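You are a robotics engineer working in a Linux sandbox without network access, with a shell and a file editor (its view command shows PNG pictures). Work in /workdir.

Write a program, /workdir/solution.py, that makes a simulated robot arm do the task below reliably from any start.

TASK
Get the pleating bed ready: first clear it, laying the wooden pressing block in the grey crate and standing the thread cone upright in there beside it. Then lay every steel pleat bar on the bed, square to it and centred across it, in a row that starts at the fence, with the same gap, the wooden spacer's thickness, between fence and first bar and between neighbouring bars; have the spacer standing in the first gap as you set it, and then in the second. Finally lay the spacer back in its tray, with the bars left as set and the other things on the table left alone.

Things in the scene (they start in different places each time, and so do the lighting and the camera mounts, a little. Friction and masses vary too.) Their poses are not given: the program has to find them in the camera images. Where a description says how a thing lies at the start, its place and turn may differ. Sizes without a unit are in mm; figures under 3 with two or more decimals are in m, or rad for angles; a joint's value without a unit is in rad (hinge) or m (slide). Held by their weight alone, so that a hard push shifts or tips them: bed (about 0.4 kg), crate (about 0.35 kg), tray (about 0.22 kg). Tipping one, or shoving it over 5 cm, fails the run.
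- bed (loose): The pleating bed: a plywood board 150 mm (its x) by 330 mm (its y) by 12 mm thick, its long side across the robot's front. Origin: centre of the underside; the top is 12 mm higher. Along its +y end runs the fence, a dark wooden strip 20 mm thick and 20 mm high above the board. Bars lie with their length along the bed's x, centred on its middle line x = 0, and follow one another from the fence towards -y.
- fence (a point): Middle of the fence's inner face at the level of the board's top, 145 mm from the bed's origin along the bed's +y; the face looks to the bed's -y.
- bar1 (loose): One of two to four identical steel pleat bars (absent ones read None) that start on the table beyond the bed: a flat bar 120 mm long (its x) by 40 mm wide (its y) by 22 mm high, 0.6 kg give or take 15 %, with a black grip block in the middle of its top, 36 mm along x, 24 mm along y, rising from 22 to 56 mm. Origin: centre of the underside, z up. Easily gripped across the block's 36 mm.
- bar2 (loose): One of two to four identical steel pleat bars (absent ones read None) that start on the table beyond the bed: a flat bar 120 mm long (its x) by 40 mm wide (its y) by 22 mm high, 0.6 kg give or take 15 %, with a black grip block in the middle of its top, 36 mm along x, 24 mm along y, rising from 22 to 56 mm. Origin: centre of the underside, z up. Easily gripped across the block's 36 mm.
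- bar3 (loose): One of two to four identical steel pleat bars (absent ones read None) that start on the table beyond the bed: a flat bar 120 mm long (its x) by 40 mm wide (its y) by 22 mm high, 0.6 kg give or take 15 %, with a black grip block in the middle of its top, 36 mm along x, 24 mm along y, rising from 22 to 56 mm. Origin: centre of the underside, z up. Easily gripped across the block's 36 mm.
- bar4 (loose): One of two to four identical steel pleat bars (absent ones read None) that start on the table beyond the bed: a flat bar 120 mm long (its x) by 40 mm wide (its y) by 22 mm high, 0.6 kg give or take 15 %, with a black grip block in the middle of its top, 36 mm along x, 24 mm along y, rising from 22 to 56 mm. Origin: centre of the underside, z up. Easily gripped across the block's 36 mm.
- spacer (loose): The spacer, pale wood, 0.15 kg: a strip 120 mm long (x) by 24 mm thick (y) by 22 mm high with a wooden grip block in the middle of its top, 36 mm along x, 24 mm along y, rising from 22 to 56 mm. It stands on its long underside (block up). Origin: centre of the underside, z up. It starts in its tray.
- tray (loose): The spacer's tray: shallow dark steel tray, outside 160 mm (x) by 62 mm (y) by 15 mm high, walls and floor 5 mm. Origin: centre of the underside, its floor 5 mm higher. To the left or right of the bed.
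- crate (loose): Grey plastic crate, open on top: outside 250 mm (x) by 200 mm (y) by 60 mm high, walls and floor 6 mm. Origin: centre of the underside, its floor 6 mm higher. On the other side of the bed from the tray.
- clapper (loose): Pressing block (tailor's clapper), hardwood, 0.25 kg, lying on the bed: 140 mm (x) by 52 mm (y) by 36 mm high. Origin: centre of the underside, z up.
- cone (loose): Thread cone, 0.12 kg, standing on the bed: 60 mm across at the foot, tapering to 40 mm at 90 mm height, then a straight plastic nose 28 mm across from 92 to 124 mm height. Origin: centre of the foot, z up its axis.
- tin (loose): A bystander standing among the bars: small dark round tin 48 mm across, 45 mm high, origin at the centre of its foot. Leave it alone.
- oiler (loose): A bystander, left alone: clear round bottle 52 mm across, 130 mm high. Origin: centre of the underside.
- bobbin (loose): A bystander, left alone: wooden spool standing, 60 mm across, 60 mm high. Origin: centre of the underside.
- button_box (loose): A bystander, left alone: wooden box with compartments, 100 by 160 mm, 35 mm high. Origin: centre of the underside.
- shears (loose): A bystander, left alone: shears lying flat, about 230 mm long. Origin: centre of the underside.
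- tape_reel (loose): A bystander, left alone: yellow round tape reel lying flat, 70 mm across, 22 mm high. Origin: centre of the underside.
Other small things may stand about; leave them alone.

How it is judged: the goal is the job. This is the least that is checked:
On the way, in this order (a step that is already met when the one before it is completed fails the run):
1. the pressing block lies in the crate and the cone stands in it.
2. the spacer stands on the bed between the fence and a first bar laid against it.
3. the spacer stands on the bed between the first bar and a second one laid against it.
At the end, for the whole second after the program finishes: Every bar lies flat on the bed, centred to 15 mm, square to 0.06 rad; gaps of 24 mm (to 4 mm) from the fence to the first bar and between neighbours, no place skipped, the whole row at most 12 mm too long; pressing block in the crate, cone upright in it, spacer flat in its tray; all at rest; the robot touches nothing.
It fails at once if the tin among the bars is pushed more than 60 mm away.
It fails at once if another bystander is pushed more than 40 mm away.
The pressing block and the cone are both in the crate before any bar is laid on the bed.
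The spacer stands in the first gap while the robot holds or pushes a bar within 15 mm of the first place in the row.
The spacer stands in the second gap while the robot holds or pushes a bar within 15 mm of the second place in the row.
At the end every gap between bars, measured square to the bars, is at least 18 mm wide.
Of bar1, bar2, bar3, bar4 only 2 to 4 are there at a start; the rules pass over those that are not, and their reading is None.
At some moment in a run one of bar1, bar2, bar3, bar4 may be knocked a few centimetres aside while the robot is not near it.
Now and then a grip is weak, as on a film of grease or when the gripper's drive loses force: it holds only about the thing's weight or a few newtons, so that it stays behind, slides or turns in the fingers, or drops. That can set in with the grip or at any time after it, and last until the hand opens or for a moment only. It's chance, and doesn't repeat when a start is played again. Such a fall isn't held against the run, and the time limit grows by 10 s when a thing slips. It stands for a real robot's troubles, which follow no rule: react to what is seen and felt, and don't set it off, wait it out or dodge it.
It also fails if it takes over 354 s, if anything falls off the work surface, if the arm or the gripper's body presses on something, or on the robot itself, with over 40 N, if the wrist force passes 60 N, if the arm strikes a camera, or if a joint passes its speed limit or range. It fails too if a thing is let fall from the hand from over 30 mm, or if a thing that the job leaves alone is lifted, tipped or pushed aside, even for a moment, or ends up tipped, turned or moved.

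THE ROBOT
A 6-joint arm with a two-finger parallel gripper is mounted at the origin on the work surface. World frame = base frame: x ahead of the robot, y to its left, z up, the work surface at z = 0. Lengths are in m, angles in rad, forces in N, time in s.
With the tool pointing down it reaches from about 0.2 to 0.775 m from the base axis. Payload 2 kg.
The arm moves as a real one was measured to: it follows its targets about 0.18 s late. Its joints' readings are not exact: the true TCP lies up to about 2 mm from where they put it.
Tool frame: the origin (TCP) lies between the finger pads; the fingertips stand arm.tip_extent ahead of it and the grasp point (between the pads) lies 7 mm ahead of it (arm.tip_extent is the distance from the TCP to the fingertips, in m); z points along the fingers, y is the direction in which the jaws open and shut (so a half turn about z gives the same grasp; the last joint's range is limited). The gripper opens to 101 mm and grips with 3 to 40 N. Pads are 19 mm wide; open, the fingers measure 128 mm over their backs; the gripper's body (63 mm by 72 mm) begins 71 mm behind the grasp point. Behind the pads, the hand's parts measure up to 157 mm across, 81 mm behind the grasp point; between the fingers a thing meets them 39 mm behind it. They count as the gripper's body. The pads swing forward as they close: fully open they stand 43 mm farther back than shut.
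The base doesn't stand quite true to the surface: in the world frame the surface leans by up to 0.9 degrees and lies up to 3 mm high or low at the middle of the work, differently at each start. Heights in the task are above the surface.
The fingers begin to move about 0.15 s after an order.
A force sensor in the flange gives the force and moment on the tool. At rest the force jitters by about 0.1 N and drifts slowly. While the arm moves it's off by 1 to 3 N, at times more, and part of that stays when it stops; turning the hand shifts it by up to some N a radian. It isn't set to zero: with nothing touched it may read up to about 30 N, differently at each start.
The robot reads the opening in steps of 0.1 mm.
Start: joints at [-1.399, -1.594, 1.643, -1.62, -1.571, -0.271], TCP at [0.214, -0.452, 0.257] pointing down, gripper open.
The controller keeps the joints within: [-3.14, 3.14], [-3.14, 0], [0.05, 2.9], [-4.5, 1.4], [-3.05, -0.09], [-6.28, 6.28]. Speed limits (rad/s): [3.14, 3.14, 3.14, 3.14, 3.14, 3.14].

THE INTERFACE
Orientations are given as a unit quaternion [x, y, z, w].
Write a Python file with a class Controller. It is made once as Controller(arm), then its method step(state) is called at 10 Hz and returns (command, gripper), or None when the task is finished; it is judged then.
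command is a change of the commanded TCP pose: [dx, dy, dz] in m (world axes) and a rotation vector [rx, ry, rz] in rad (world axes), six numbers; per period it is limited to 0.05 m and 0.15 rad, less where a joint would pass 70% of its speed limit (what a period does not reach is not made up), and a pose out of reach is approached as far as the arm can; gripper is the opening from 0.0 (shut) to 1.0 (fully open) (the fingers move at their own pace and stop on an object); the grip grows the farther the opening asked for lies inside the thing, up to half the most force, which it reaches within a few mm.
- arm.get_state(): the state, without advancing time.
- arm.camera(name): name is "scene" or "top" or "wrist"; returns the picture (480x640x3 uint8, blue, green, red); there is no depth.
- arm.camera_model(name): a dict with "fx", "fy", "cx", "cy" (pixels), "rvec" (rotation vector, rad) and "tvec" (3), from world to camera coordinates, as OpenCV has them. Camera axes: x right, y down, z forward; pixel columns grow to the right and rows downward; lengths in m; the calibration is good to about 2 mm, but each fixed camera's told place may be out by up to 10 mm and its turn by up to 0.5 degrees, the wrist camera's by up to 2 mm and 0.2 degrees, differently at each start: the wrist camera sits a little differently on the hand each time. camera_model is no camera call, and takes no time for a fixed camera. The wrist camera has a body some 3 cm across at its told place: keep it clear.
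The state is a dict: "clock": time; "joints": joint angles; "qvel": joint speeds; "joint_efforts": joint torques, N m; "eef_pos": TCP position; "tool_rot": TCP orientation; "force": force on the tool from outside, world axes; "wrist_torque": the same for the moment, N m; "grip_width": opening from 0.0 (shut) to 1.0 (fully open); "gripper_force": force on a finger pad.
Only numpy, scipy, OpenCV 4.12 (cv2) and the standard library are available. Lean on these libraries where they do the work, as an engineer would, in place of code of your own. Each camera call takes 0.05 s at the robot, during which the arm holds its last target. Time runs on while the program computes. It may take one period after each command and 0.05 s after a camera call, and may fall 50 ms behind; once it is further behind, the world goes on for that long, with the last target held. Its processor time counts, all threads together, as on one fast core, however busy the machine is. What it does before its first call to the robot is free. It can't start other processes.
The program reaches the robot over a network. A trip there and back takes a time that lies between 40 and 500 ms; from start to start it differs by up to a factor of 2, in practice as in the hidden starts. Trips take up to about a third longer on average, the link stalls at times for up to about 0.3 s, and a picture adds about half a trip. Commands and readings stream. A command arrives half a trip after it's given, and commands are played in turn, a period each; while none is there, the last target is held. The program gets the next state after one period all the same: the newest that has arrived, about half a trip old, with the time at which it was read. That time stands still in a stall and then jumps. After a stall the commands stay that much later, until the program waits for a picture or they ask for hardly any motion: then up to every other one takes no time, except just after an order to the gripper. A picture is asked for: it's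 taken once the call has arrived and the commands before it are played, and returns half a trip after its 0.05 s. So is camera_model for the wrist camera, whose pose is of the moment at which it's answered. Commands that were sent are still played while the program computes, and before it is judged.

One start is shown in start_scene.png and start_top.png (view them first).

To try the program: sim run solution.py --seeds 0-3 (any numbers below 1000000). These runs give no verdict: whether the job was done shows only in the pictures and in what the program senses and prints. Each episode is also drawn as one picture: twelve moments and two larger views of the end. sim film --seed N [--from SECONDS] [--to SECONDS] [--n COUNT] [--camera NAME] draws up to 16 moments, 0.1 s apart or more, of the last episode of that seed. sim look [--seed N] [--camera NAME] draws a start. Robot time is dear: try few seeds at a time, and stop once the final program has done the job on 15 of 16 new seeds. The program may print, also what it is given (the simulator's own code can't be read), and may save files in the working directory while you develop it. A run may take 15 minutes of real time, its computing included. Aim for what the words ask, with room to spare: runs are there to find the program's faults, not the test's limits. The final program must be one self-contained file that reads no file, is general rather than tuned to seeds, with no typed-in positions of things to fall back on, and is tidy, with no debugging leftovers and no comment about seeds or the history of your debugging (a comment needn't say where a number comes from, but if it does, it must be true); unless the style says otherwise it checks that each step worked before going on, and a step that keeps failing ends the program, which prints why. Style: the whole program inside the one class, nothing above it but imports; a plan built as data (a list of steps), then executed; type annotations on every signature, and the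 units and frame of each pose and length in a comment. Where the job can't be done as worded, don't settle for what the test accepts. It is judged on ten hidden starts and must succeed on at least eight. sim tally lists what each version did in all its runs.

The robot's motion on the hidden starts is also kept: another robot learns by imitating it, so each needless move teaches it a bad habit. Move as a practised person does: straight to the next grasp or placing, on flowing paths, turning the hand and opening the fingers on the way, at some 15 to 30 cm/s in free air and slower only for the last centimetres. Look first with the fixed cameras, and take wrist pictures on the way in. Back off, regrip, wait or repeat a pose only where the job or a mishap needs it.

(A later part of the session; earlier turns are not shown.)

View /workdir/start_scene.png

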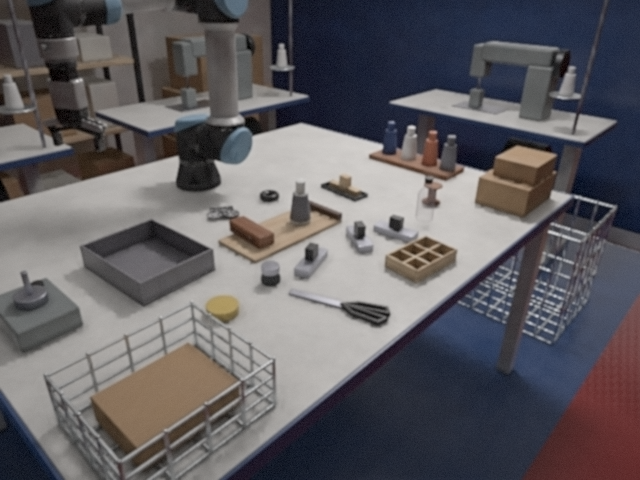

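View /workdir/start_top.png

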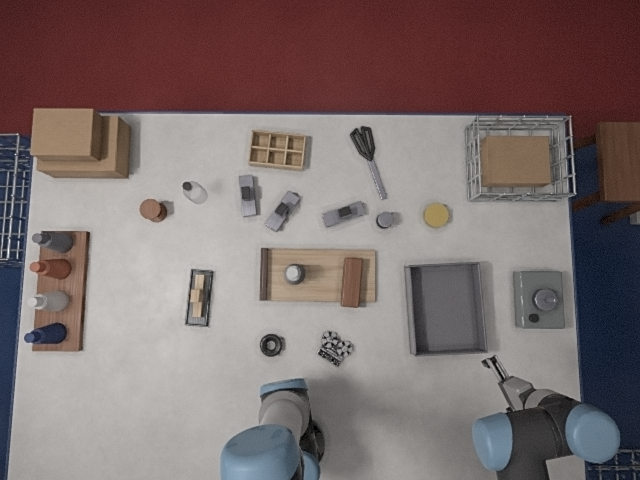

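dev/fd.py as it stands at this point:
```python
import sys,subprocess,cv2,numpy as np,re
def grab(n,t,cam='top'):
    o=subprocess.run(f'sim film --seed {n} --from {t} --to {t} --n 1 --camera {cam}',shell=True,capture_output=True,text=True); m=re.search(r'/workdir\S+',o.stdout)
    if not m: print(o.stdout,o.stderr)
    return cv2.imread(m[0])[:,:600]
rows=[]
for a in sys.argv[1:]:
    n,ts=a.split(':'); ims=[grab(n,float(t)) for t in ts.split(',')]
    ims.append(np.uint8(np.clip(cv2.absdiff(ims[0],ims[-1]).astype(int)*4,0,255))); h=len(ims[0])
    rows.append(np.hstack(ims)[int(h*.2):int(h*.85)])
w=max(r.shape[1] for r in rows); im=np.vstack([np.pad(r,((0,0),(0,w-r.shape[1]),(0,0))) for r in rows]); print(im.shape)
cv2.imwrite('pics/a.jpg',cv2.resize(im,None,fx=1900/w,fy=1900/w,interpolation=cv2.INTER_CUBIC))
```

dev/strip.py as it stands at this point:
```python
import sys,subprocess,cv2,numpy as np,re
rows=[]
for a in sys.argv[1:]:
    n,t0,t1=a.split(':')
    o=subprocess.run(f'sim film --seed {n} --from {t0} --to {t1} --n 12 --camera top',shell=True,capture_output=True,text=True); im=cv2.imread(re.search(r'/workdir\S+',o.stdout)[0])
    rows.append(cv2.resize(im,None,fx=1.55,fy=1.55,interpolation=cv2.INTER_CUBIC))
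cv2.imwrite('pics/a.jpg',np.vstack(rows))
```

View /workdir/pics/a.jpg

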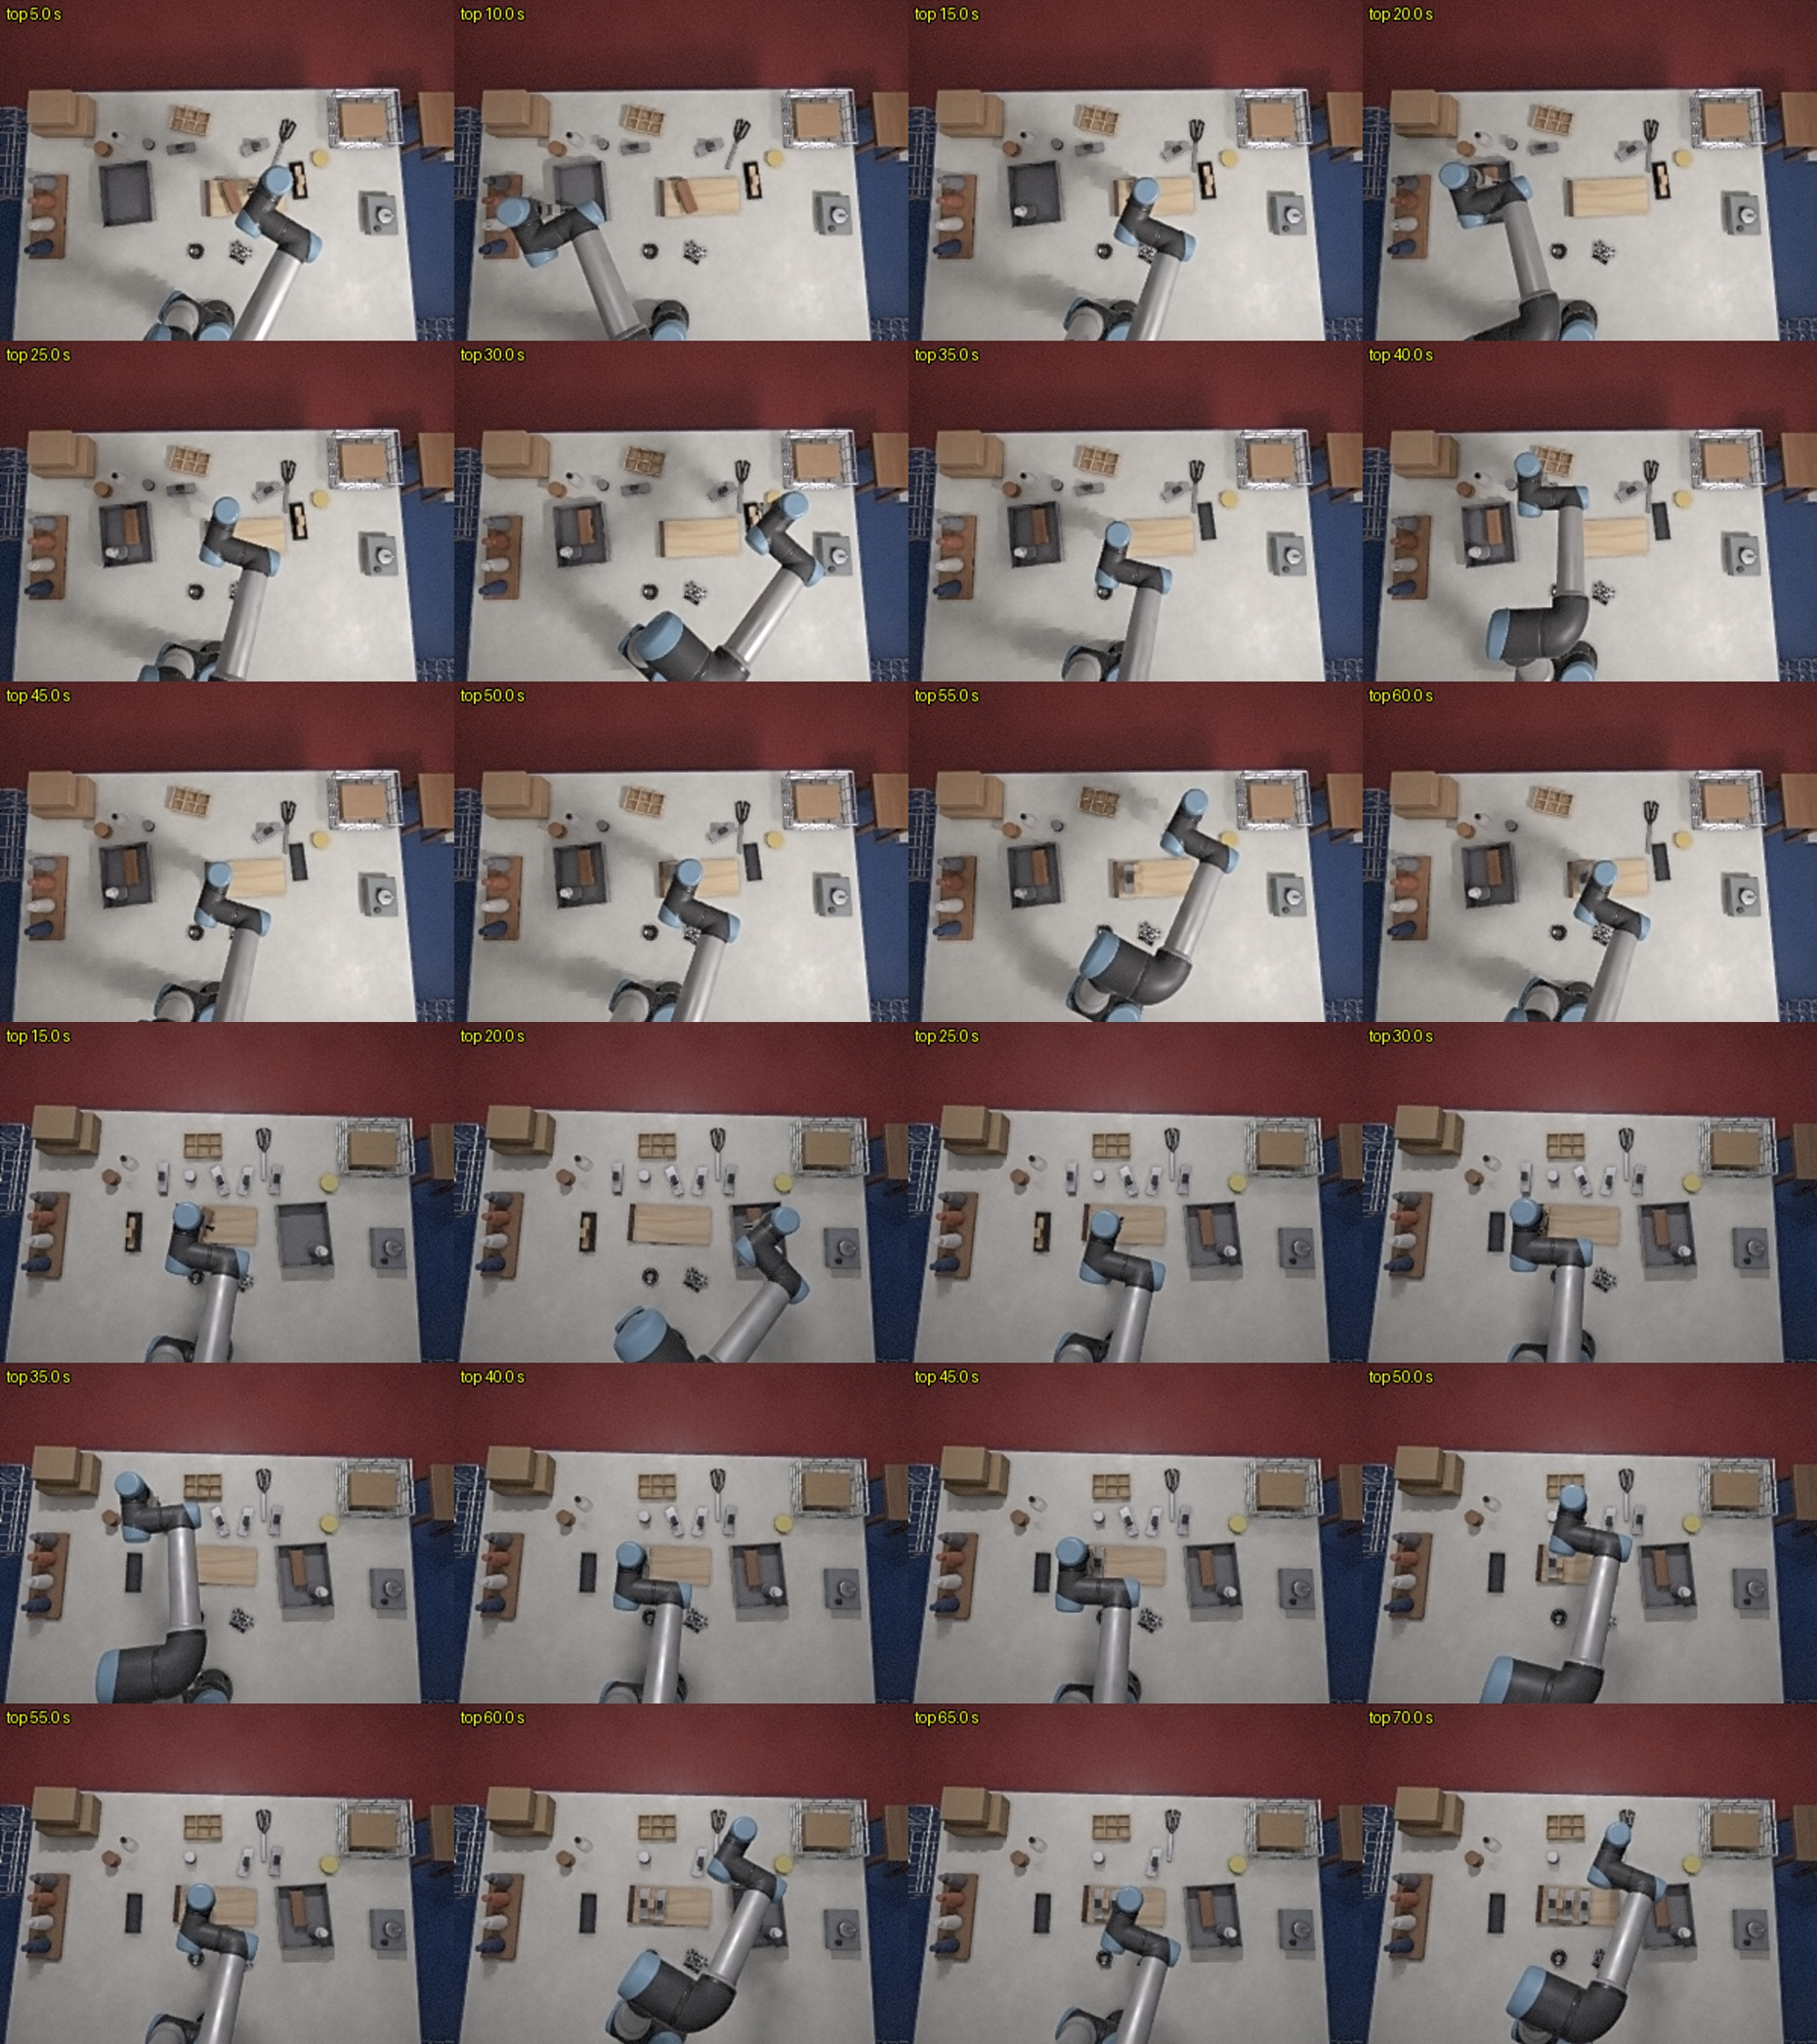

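```bash
cd /workdir && python3 dev/fd.py 108:55,56.5 108:56.5,58 108:58,64 && sim film --seed 108 --from 58.5 --to 62.5 --n 9 --camera wrist
```

View /workdir/pics/a.jpg

```text
(876, 1800, 3)
picture: /workdir/pics/part_43_108.png
```

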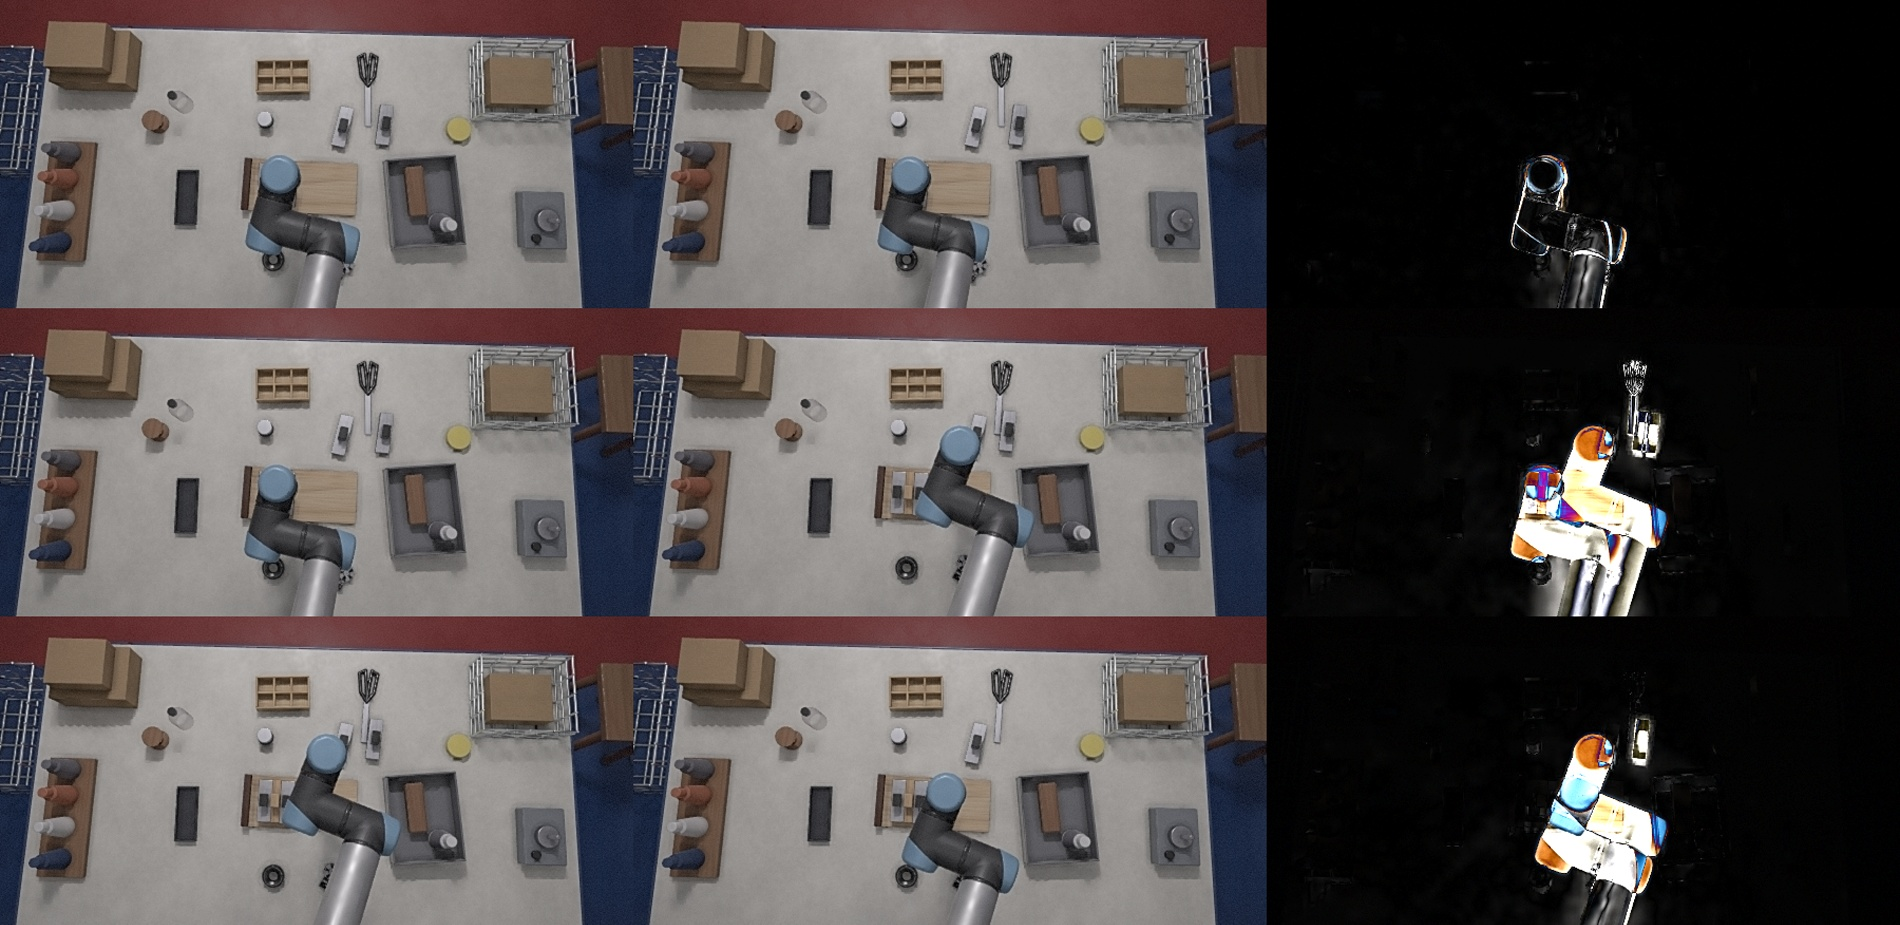

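```bash
cd /workdir && sim run solution.py --seeds 112-115 | sed 's/(forces smoothed.*limit)//' | tee -a data/v2.txt > /tmp/o.txt; cat /tmp/o.txt; sim tally | tail -1; python3 dev/fd.py $(grep -oP '^seed \K\d+: ran \([\d.]+' /tmp/o.txt | sed 's/: ran (/ /' | awk '{print $1":0,"$2-0.1}')
```

View /workdir/pics/a.jpg

```text
seed 112: ran (100.87 s, 4.7 s of it while the program computed)
  peaks : {'wrist_N': 17.37, 'joint_speed': 0.42}
  printed:
    45.8 s, spacer into gap 2: the spacer slipped out of the fingers.
    67.5 s, bar 3 onto the bed: the place is not as it was left.
    Done: the bed is ready, with gaps of [23.2, 24.0, 23.5] mm.
seed 113: ran (90.83 s, 3.94 s of it while the program computed)
  peaks : {'wrist_N': 16.47, 'joint_speed': 0.41}
  printed:
    Done: the bed is ready, with gaps of [23.1, 24.5, 23.2, 24.1] mm.
seed 114: ran (91.82 s, 4.65 s of it while the program computed)
  peaks : {'wrist_N': 12.75, 'joint_speed': 0.36}
  printed:
    44.8 s, spacer into gap 2: the spacer slipped out of the fingers.
    64.1 s, bar 3 onto the bed: the bar slipped out of the fingers.
    Done: the bed is ready, with gaps of [24.1, 24.0, 24.8, 24.2] mm.
seed 115: ran (91.36 s, 4.3 s of it while the program computed)
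  peaks : {'wrist_N': 18.23, 'joint_speed': 0.32}
  printed:
    27.1 s, spacer into gap 1: the spacer slipped out of the fingers.
    30.2 s, spacer into gap 1: the spacer slipped out of the fingers.
    Done: the bed is ready, with gaps of [22.5, 23.8, 24.4, 23.8] mm.
seed 112 drawn, picture: /workdir/pics/film_104_112.png
seed 113 drawn, picture: /workdir/pics/film_104_113.png
seed 114 drawn, picture: /workdir/pics/film_104_114.png
seed 115 drawn, picture: /workdir/pics/film_104_115.png
4 run
version 18, solution.py as it stands: 12 runs, on seeds 104-115; peak wrist force 21 N, highest fall 0 mm, largest shift of a thing to be left alone 54 mm
(1168, 1800, 3)
```

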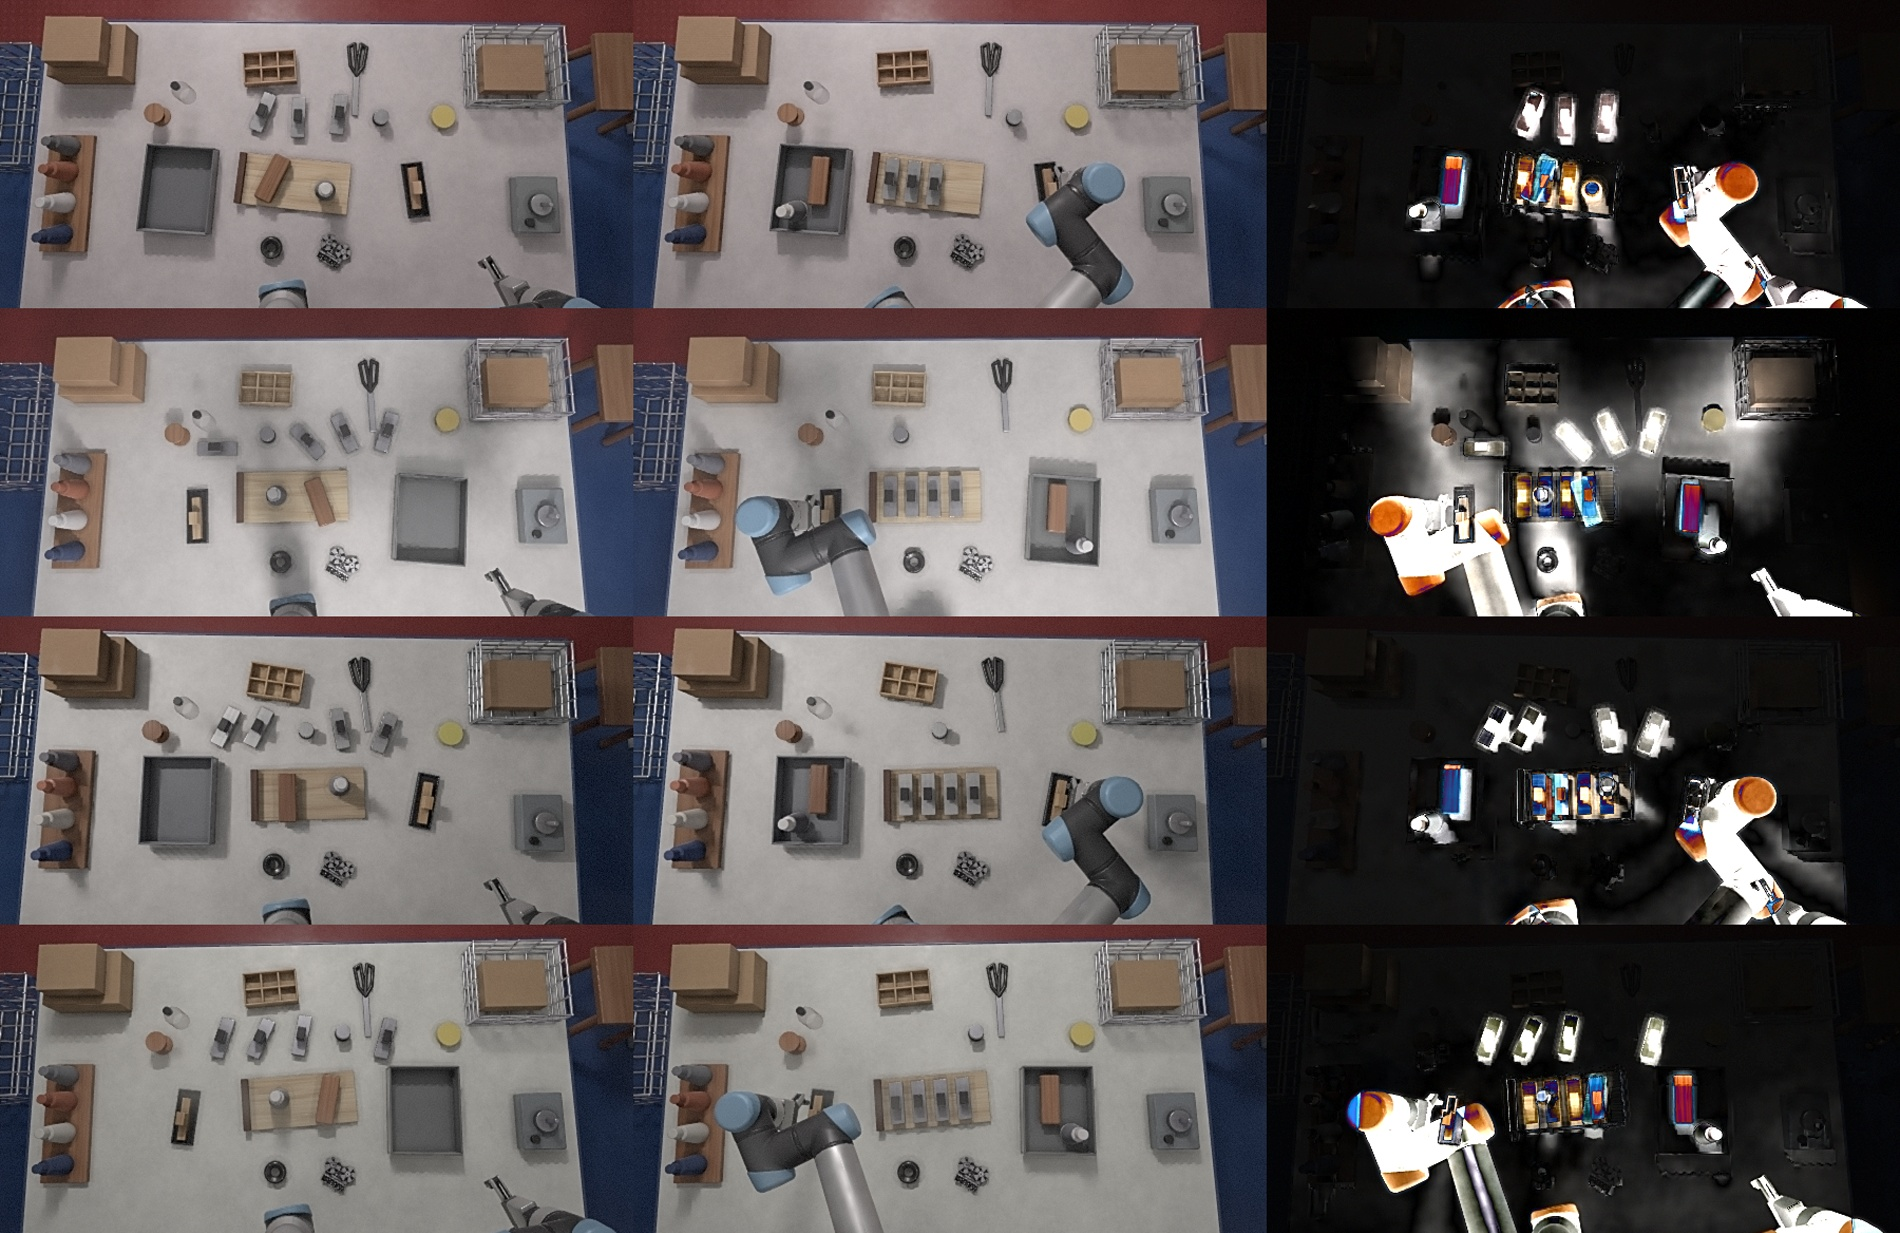

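```bash
cd /workdir && sim run solution.py --seeds 116-119 | sed 's/(forces smoothed.*limit)//' | tee -a data/v2.txt > /tmp/o.txt; cat /tmp/o.txt; sim tally | tail -1; python3 dev/fd.py $(grep -oP '^seed \K\d+: ran \([\d.]+' /tmp/o.txt | sed 's/: ran (/ /' | awk '{print $1":0,"$2-0.1}'); f=$(sim film --seed 112 --from 61 --to 91 --n 6 --camera wrist | grep -o '/workdir.*'); cp $f pics/b.png
```

View /workdir/pics/a.jpg

View /workdir/pics/b.png

```text
seed 116: ran (75.48 s, 3.39 s of it while the program computed)
  peaks : {'wrist_N': 15.6, 'joint_speed': 0.34}
  printed:
    Done: the bed is ready, with gaps of [22.9, 24.0, 24.1] mm.
seed 117: ran (104.72 s, 4.51 s of it while the program computed)
  peaks : {'wrist_N': 19.54, 'joint_speed': 0.39}
  printed:
    16.9 s, block into the crate: the clapper slipped out of the fingers.
    20.1 s, block into the crate: the clapper slipped out of the fingers.
    60.1 s, bar 2 onto the bed: the place is not as it was left.
    Done: the bed is ready, with gaps of [22.7, 24.1, 23.1] mm.
seed 118: ran (88.03 s, 4.22 s of it while the program computed)
  peaks : {'wrist_N': 20.74, 'joint_speed': 0.25}
  printed:
    6.8 s, cone into the crate: the cone slipped out of the fingers.
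    Done: the bed is ready, with gaps of [24.3, 24.1, 24.5, 23.8] mm.
seed 119: ran (108.18 s, 4.73 s of it while the program computed)
  peaks : {'wrist_N': 14.09, 'joint_speed': 0.43}
  printed:
    6.9 s, cone into the crate: the cone slipped out of the fingers.
    30.6 s, spacer into gap 1: the spacer slipped out of the fingers.
    59.7 s, bar 2 onto the bed: the place is not as it was left.
    Done: the bed is ready, with gaps of [21.3, 24.2, 23.4] mm.
seed 116 drawn, picture: /workdir/pics/film_108_116.png
seed 117 drawn, picture: /workdir/pics/film_108_117.png
seed 118 drawn, picture: /workdir/pics/film_108_118.png
seed 119 drawn, picture: /workdir/pics/film_108_119.png
4 run
version 18, solution.py as it stands: 16 runs, on seeds 104-119; peak wrist force 21 N, highest fall 0 mm, largest shift of a thing to be left alone 54 mm
(1168, 1800, 3)
```

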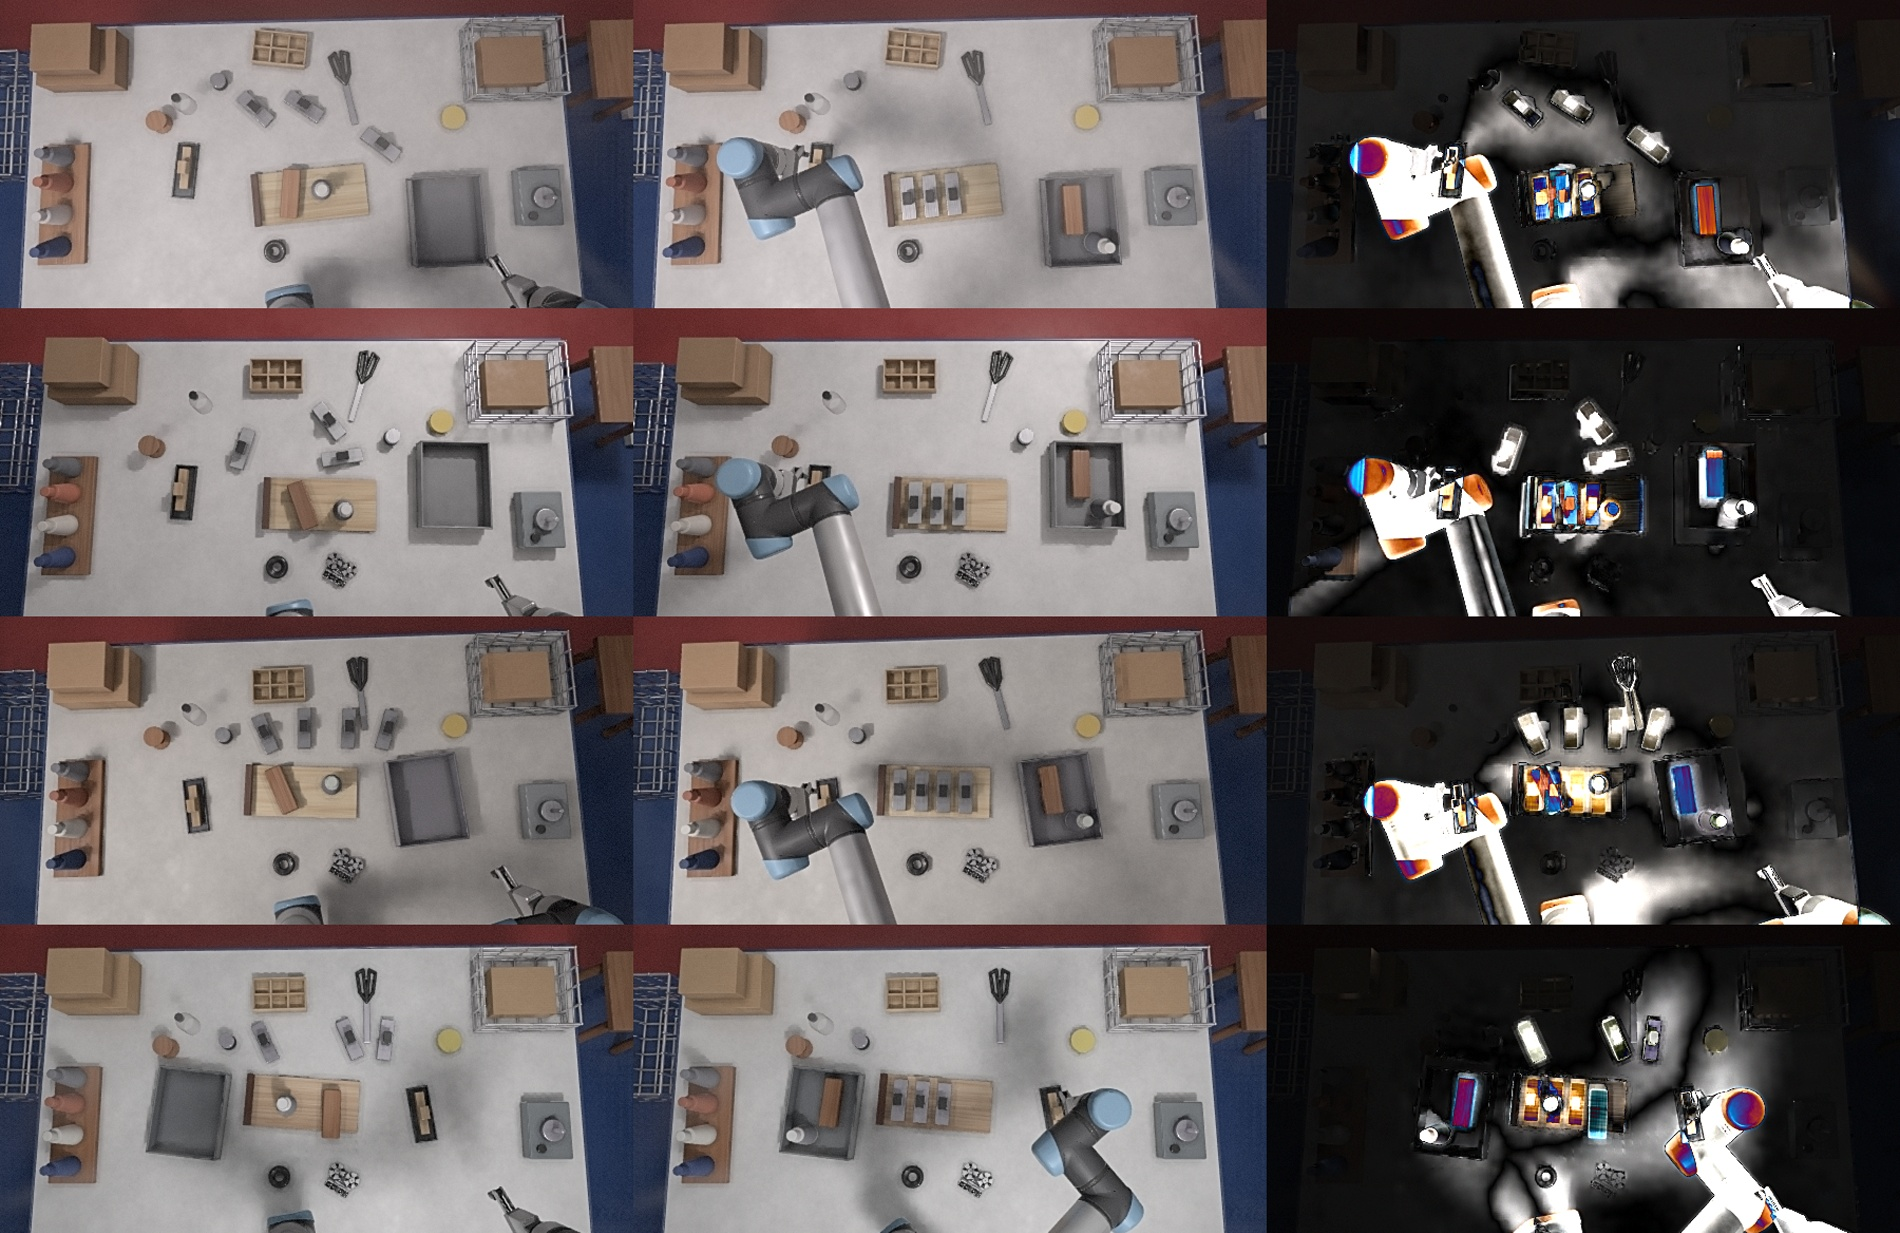

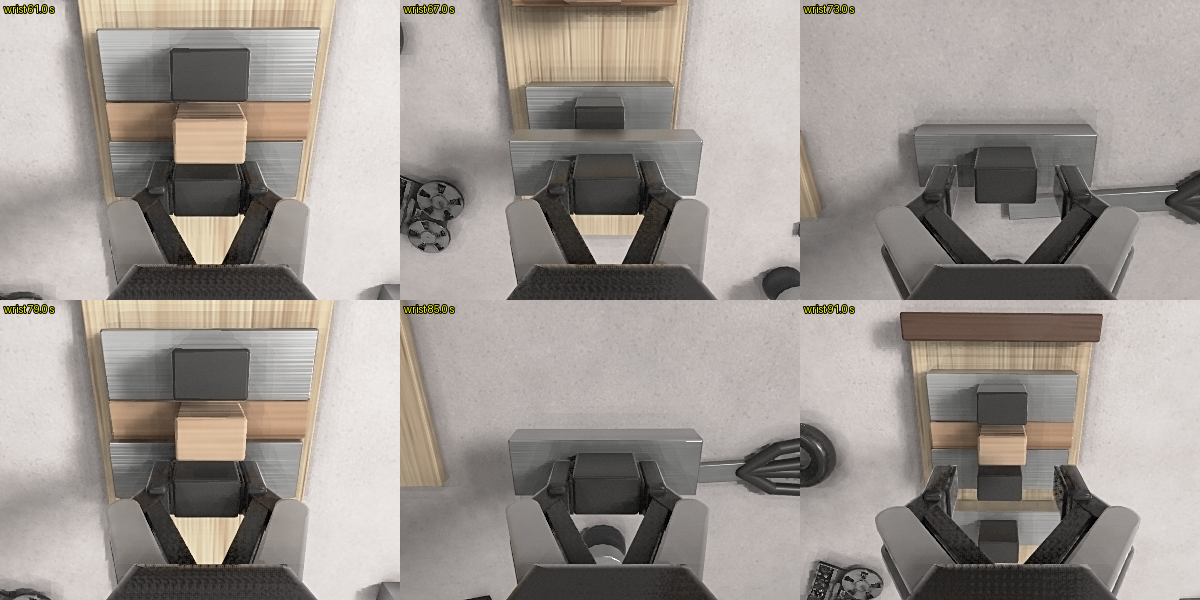

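```bash
cd /workdir && python3 dev/strip.py 118:8:74; f=$(sim film --seed 117 --from 53.5 --to 60 --n 2 --camera wrist | grep -o '/workdir.*'); g=$(sim film --seed 119 --from 53 --to 59.6 --n 2 --camera wrist | grep -o '/workdir.*'); h=$(sim film --seed 119 --from 98 --to 98.8 --n 2 --camera wrist | grep -o '/workdir.*'); python3 -c "
import cv2,numpy as np
cv2.imwrite('pics/b.jpg',np.vstack([cv2.imread(f) for f in ('$f','$g','$h')]))"; grep -c slipped data/v2.txt; grep -niE "seed [0-9]|debug|todo|open\(|pickle" solution.py; sim tally | tail -4
```

View /workdir/pics/a.jpg

View /workdir/pics/b.jpg

```text
12
version 15, dev/run.py: 4 runs, on seeds 10,12-13,15; peak wrist force 19 N, highest fall 0 mm, largest shift of a thing to be left alone 8 mm
version 16, solution.py: 4 runs, on seeds 100-103; peak wrist force 22 N, highest fall 0 mm, largest shift of a thing to be left alone 0 mm
version 17, dev/run.py: 3 runs, on seeds 100,102-103; peak wrist force 18 N, highest fall 0 mm, largest shift of a thing to be left alone 0 mm
version 18, solution.py as it stands: 16 runs, on seeds 104-119; peak wrist force 21 N, highest fall 0 mm, largest shift of a thing to be left alone 54 mm
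```

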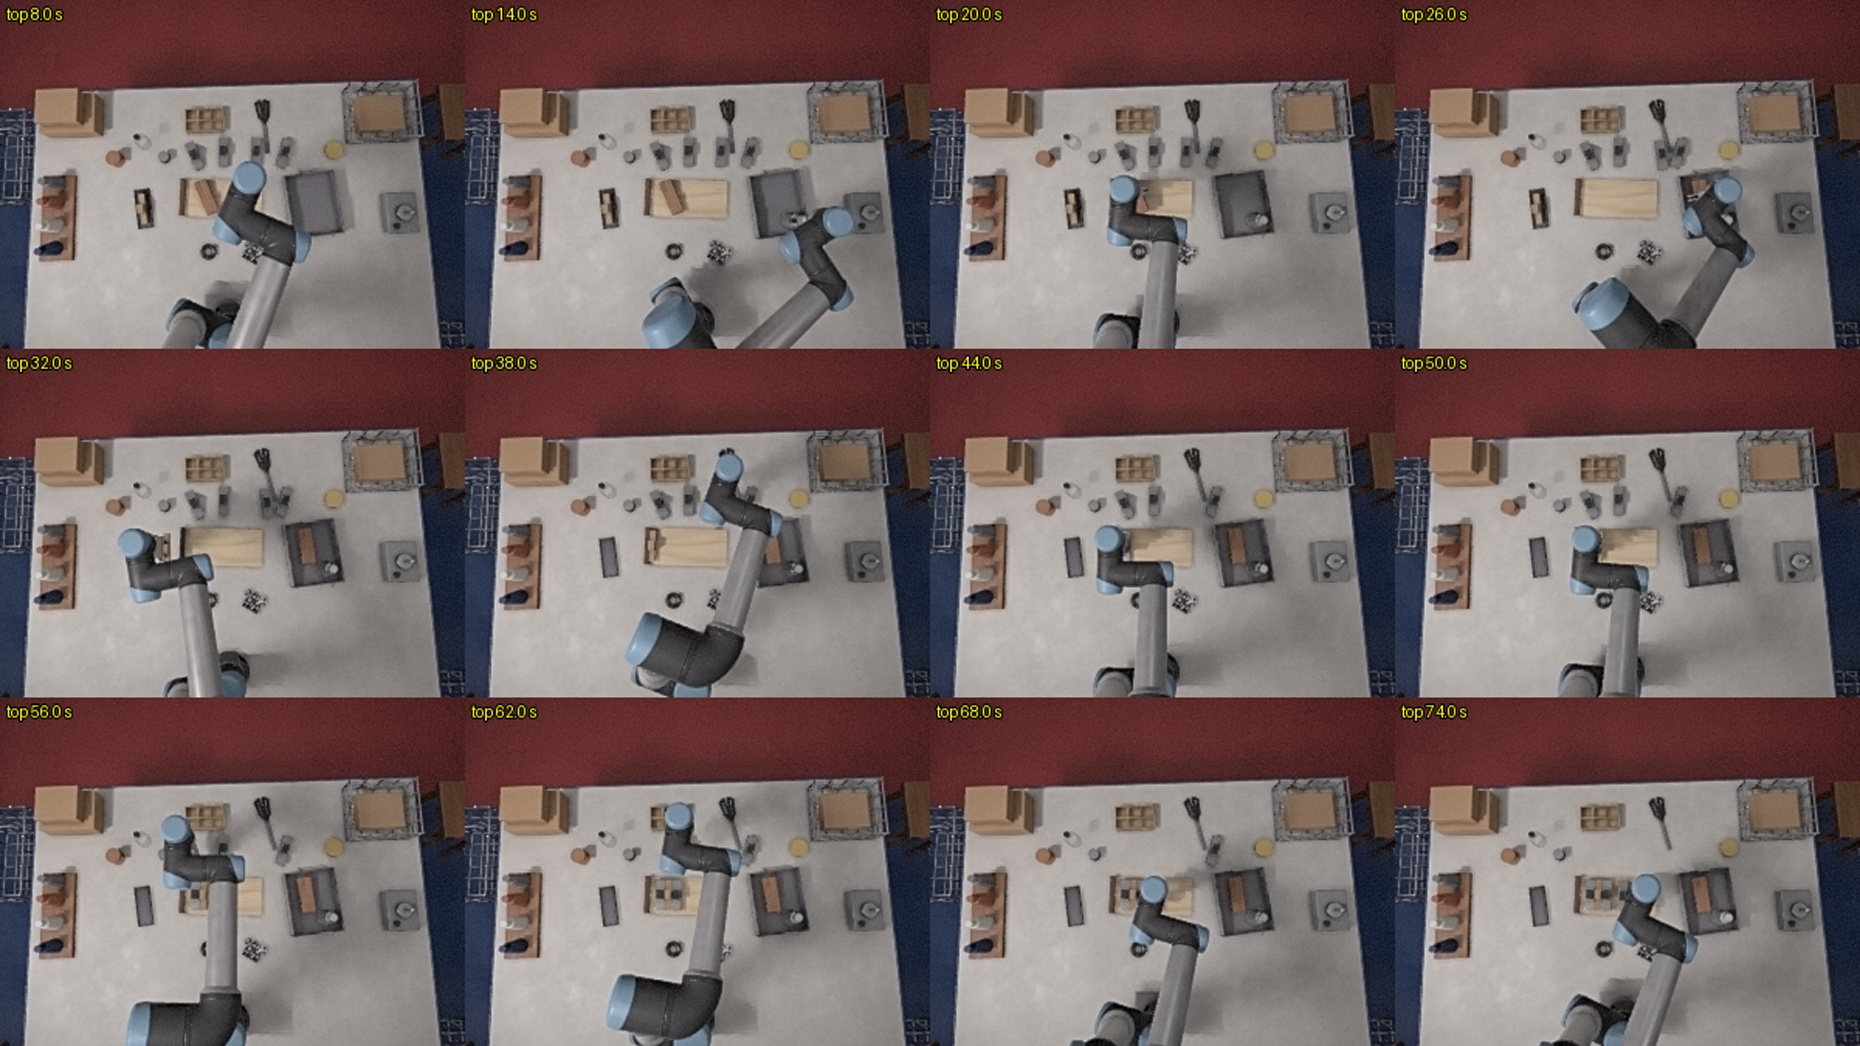

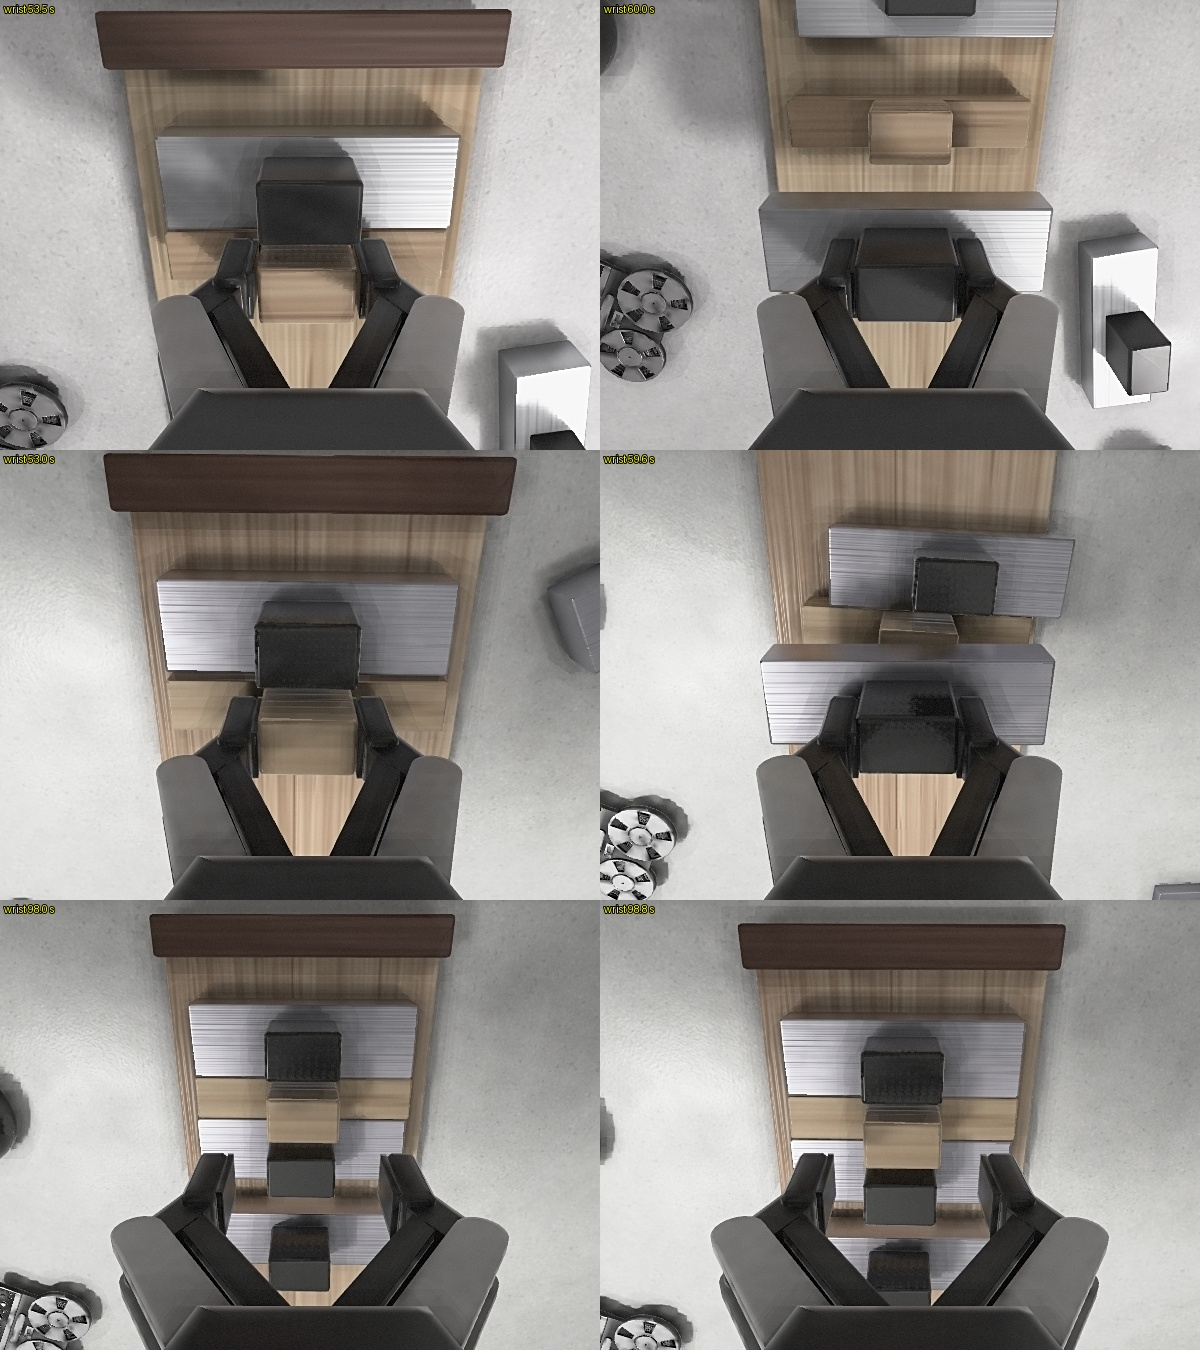

